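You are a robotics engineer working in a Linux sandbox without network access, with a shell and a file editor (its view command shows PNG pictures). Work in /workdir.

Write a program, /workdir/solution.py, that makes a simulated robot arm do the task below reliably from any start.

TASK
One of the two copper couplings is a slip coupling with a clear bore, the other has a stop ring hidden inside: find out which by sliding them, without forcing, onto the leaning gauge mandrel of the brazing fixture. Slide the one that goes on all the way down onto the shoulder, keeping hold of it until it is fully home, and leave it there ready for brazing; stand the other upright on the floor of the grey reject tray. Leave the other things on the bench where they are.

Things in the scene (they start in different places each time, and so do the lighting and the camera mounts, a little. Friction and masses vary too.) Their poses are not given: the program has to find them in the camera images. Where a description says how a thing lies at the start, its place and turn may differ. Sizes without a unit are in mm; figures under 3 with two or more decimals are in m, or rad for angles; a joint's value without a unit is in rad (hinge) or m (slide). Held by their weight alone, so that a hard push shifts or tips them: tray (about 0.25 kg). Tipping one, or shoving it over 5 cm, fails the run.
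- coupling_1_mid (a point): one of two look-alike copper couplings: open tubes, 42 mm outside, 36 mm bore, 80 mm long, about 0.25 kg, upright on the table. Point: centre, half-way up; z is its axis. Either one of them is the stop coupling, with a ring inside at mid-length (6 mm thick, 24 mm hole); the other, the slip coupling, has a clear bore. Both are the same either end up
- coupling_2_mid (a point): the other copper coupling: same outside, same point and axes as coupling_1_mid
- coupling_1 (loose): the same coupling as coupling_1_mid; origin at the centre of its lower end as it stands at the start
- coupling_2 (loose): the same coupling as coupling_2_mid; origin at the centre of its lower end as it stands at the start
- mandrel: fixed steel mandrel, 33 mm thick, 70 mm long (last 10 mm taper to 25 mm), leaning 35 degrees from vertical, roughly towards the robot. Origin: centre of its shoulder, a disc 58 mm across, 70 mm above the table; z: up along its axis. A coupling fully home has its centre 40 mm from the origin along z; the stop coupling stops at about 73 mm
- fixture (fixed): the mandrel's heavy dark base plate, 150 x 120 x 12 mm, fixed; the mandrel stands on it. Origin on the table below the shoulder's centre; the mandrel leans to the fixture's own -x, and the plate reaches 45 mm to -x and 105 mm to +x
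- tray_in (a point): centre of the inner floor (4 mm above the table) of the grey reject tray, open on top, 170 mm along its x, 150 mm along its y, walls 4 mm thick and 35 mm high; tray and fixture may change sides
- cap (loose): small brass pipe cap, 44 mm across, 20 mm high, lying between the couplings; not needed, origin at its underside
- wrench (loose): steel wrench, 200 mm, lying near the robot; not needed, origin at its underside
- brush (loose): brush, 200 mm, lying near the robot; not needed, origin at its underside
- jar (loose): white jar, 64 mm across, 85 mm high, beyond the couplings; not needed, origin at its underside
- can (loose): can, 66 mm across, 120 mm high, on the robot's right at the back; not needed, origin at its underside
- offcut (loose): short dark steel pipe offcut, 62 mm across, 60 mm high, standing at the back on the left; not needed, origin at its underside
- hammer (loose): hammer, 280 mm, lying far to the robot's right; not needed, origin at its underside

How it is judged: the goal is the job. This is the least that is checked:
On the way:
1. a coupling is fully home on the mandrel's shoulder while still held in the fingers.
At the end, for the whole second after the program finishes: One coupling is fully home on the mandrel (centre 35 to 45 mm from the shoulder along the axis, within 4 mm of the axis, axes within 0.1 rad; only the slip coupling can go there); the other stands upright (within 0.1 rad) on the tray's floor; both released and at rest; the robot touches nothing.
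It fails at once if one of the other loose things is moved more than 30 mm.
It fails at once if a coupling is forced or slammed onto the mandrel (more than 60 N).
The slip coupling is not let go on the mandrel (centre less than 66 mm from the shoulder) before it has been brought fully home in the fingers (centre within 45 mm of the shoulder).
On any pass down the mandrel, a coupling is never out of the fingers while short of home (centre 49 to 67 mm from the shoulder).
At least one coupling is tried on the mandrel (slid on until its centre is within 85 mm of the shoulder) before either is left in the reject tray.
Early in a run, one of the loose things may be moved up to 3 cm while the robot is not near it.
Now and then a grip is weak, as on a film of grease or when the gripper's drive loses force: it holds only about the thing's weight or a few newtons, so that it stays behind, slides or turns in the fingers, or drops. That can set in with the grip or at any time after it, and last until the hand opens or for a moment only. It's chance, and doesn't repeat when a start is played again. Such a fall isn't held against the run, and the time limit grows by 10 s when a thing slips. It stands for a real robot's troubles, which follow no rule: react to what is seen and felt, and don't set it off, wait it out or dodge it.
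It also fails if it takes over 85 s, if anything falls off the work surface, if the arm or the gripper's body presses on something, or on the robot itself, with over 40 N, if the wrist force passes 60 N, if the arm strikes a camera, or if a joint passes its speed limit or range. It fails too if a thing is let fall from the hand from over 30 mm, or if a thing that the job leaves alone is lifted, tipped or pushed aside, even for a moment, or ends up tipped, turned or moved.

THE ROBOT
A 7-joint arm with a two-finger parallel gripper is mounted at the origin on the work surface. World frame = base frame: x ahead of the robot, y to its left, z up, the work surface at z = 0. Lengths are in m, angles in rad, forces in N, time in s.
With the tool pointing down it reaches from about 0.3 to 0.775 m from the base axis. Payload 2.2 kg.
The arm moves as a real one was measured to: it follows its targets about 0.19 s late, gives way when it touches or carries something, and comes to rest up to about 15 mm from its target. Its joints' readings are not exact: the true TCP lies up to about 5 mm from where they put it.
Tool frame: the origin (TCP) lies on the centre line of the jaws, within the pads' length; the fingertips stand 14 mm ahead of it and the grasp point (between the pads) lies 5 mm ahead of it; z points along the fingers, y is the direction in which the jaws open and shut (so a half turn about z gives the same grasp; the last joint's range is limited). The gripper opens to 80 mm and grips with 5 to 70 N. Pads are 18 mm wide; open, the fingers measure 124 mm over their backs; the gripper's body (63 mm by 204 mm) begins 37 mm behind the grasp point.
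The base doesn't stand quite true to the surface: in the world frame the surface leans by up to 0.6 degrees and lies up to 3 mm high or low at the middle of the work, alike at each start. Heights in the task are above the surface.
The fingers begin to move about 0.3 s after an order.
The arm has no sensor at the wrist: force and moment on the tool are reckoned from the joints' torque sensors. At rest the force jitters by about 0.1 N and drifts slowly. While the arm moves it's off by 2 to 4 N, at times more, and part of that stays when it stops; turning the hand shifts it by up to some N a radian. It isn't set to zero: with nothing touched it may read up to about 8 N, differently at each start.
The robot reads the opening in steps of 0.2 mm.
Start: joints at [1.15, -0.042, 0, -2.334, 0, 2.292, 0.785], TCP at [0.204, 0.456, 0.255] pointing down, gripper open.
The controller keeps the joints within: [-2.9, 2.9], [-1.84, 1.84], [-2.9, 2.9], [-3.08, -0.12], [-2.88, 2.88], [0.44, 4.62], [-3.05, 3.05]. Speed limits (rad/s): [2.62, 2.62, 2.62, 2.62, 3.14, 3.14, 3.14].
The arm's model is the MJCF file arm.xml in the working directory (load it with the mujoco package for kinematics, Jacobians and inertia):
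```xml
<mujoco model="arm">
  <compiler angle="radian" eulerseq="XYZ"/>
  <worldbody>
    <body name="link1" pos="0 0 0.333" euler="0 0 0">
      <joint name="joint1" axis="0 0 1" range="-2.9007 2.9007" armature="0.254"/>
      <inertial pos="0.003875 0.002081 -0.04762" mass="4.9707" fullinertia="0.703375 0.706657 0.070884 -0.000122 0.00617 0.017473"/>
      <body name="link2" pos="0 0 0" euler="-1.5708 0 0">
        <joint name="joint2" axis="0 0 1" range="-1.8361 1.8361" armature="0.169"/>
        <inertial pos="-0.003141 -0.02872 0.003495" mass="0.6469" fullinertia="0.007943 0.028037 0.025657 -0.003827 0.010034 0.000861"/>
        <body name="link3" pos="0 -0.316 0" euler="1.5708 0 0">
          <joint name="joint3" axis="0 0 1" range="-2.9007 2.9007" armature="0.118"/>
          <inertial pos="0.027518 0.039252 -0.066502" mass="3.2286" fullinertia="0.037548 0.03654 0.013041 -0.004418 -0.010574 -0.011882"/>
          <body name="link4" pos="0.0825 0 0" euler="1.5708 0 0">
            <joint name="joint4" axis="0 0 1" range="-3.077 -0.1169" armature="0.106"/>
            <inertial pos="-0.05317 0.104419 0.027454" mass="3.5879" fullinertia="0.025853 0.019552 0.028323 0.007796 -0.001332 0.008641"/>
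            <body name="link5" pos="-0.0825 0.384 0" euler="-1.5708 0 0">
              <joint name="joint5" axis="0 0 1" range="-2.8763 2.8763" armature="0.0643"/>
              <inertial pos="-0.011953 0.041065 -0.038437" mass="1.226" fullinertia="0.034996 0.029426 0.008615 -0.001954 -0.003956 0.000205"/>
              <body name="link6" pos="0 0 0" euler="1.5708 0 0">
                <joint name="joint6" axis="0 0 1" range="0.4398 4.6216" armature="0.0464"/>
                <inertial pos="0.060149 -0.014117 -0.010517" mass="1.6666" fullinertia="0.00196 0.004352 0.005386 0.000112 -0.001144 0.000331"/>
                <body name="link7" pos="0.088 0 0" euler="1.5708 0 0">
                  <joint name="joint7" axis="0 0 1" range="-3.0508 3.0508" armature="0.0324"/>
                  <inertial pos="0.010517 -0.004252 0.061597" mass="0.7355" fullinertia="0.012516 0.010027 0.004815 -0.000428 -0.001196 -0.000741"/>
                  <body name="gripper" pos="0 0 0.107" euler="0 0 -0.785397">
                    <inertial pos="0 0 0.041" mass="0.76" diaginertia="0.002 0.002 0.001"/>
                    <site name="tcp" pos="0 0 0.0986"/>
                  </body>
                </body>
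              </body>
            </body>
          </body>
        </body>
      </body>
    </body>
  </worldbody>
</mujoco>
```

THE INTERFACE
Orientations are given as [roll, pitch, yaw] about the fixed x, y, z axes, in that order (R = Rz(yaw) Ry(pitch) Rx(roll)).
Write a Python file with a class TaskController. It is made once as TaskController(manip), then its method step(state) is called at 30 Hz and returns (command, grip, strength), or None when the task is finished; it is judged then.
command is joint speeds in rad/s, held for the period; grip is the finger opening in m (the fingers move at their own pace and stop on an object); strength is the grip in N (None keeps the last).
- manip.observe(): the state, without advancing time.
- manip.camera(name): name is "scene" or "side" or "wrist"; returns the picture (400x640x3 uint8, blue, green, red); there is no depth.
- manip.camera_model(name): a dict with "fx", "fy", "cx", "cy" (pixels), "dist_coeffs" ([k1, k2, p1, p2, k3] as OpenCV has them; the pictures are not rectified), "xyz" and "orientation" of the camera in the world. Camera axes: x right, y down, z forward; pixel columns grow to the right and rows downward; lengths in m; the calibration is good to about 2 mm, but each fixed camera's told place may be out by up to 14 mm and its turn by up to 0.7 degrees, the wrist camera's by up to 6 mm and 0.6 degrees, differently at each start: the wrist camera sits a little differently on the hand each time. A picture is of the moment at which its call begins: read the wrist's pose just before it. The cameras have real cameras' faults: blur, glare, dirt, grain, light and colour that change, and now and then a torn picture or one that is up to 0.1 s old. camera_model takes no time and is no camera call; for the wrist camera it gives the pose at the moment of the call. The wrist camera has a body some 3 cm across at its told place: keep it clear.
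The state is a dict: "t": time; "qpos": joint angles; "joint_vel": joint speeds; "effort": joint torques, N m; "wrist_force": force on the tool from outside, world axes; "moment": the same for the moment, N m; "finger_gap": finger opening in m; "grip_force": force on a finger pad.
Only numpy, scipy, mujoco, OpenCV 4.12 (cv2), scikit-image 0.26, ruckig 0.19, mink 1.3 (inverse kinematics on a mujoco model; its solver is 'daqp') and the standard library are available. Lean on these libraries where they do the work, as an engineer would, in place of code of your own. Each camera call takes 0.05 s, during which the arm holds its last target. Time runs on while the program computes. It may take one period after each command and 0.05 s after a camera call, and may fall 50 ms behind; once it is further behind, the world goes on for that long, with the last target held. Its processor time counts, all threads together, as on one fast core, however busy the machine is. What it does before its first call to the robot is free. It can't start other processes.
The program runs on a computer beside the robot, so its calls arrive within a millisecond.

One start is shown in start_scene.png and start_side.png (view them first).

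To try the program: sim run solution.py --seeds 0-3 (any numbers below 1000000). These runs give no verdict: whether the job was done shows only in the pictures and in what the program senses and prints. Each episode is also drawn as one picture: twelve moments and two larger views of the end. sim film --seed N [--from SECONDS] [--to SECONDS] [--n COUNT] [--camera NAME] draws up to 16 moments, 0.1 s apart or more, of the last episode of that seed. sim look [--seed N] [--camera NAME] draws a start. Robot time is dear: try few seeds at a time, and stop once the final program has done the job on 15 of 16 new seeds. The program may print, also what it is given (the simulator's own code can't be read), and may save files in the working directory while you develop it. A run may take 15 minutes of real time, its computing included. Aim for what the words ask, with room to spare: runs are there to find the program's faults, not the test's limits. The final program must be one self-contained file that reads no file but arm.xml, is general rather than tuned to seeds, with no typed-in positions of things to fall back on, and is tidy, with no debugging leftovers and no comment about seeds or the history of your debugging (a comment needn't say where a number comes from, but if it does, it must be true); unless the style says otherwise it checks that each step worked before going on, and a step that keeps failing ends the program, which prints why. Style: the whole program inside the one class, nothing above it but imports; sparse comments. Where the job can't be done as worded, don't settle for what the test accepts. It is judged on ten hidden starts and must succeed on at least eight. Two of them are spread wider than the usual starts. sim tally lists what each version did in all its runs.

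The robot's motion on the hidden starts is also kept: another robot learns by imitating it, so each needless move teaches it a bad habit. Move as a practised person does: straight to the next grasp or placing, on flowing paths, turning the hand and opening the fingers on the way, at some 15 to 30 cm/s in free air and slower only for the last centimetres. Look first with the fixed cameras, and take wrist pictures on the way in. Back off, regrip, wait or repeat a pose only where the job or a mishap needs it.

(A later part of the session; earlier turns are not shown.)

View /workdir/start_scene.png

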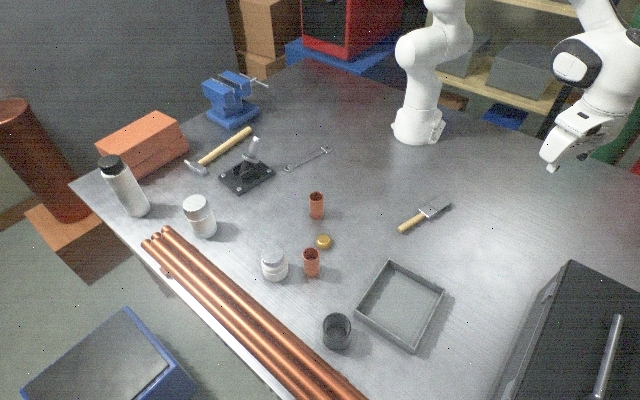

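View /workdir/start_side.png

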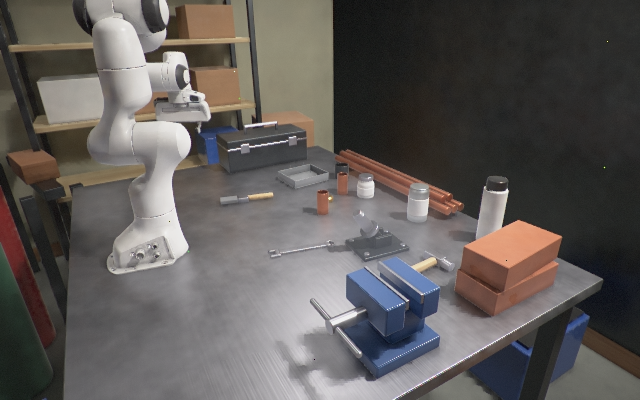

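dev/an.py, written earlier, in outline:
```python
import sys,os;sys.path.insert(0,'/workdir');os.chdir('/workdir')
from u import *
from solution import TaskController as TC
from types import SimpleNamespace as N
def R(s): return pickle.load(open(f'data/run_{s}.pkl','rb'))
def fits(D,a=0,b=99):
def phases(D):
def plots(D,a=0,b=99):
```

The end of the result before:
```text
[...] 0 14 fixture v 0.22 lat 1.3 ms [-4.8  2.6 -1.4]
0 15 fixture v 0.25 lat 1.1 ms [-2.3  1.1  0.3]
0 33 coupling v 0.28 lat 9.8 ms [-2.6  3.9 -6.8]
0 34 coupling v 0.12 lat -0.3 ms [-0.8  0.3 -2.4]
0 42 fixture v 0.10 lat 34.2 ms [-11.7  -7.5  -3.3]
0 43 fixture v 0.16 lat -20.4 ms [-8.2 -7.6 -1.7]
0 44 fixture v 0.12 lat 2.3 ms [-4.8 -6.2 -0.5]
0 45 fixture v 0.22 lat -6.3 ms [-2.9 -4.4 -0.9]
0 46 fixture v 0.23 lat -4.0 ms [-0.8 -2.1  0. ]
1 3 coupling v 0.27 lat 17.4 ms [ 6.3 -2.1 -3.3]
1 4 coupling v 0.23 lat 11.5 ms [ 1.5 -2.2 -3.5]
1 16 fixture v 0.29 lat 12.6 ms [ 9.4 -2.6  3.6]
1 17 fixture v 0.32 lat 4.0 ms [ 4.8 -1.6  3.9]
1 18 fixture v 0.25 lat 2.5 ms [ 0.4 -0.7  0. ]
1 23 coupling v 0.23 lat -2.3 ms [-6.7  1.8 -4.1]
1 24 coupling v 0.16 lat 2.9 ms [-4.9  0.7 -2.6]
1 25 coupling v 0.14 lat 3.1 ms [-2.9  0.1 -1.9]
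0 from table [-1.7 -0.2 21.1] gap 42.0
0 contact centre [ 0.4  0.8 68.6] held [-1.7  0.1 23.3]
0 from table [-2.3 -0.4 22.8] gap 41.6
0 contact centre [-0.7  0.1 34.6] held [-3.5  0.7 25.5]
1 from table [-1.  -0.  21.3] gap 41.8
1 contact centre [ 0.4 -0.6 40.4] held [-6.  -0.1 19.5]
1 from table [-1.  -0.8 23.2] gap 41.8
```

```bash
cd /workdir/dev; python an.py 1 3 10; python - <<'E'
from an import *
o=[]
for s,ks in((0,(8,16,48)),(1,(8,13,20))):
    D=R(s)
    for k in ks:
        t,n,im,lens,pose,hand=D['pics'][k];v=c.develop(im,lens,pose)
        o.append(np.vstack([cv2.resize(x[190:,210:470],None,fx=1.5,fy=1.5) for x in(cv2.convertScaleAbs(im,alpha=1+s*1.5),cv2.cvtColor((v.copper*500+30).clip(0,255).astype('u1'),8))]))
cv2.imwrite('dev/b.png',grid(o,6))
E
```

View /workdir/dev/b.png

```text
0.0 pick/cross | 1.9 pick/travel | 3.1 pick/until | 3.4 pick/close/until | 4.0 pick/travel | 4.6 gauge/cross | 6.4 gauge/travel | 6.8 gauge/until | 7.1 gauge/slide_on | 9.6 release/until | 10.1 release/travel | 10.5 pick/cross | 12.0 pick/travel | 13.2 pick/until | 13.5 pick/close/until | 14.1 pick/travel | 14.7 set_down/cross | 16.1 set_down/travel | 16.6 set_down | 17.6 release/until | 18.1 release/travel | 18.8 wait
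7 3.10 coupling [498.7 100.5  39.4  -1.   -0.4   0. ] 0.89
8 4.02 _at_held [ -1.4  -0.2 -22.4  -0.3   0.6  -0. ] 1.00
9 4.30 _at_held [ -1.4  -0.2 -22.6  -0.8   0.7   0. ] 1.00
10 4.58 _at_held [ -1.5  -0.2 -23.6  -1.    1.2  -0. ] 1.00
11 4.87 _at_held [ -1.2  -0.2 -21.9  -0.8   2.2  -0. ] 0.95
12 5.15 _at_held [ -1.2  -0.1 -22.   -0.7   2.7  -0. ] 0.74
13 5.43 _at_held [ -1.2  -0.1 -22.   -0.9   2.6  -0. ] 0.93
14 5.72 _at_held [ -1.4  -0.1 -23.6  -1.    2.6  -0. ] 0.83
15 6.00 _at_held [ -1.9   0.2 -23.   -0.8   3.9  -0. ] 0.81
16 6.28 _at_held [ -2.    0.1 -23.3  -0.8   5.2  -0. ] 1.00
16 6.28 _fixture [ 548.9 -350.2  129.7   -0.6    0.2  192.8] 0.86
17 6.57 _at_held [ -2.3   0.  -24.2  -0.6   6.9  -0. ] 0.98
17 6.57 _fixture [ 544.4 -349.1  130.    -1.3    1.1  193.4] 0.79
18 6.85 _at_held [ -1.7  -0.  -23.5  -0.7   5.9  -0. ] 0.93
18 6.85 _fixture [ 539.9 -347.9  126.1   -3.9   -0.2  189.6] 0.83
19 7.13 _at_held [ -4.5  -0.  -17.7  -0.7  10.6  -0. ] 0.82
19 7.13 _fixture [ 538.7 -347.   126.    -6.5    1.   187.2] 0.82
20 7.42 _at_held [ -5.5   0.2 -18.3  -0.5  12.8  -0. ] 0.85
20 7.42 _fixture [ 539.3 -347.1  126.3   -8.4   -2.4  189.8] 0.86
21 7.70 _at_held [ -6.    0.1 -19.5  -0.3  14.1  -0. ] 0.95
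21 7.70 _fixture [ 539.4 -346.9  126.1   -8.1   -0.7  189.1] 0.87
22 9.55 _at_held [ -5.6  -0.3 -21.5  -0.3  14.1  -0. ] 1.00
Traceback (most recent call last):
  File "<stdin>", line 1, in <module>
  File "/workdir/dev/an.py", line 2, in <module>
    from u import *
ModuleNotFoundError: No module named 'u'
```

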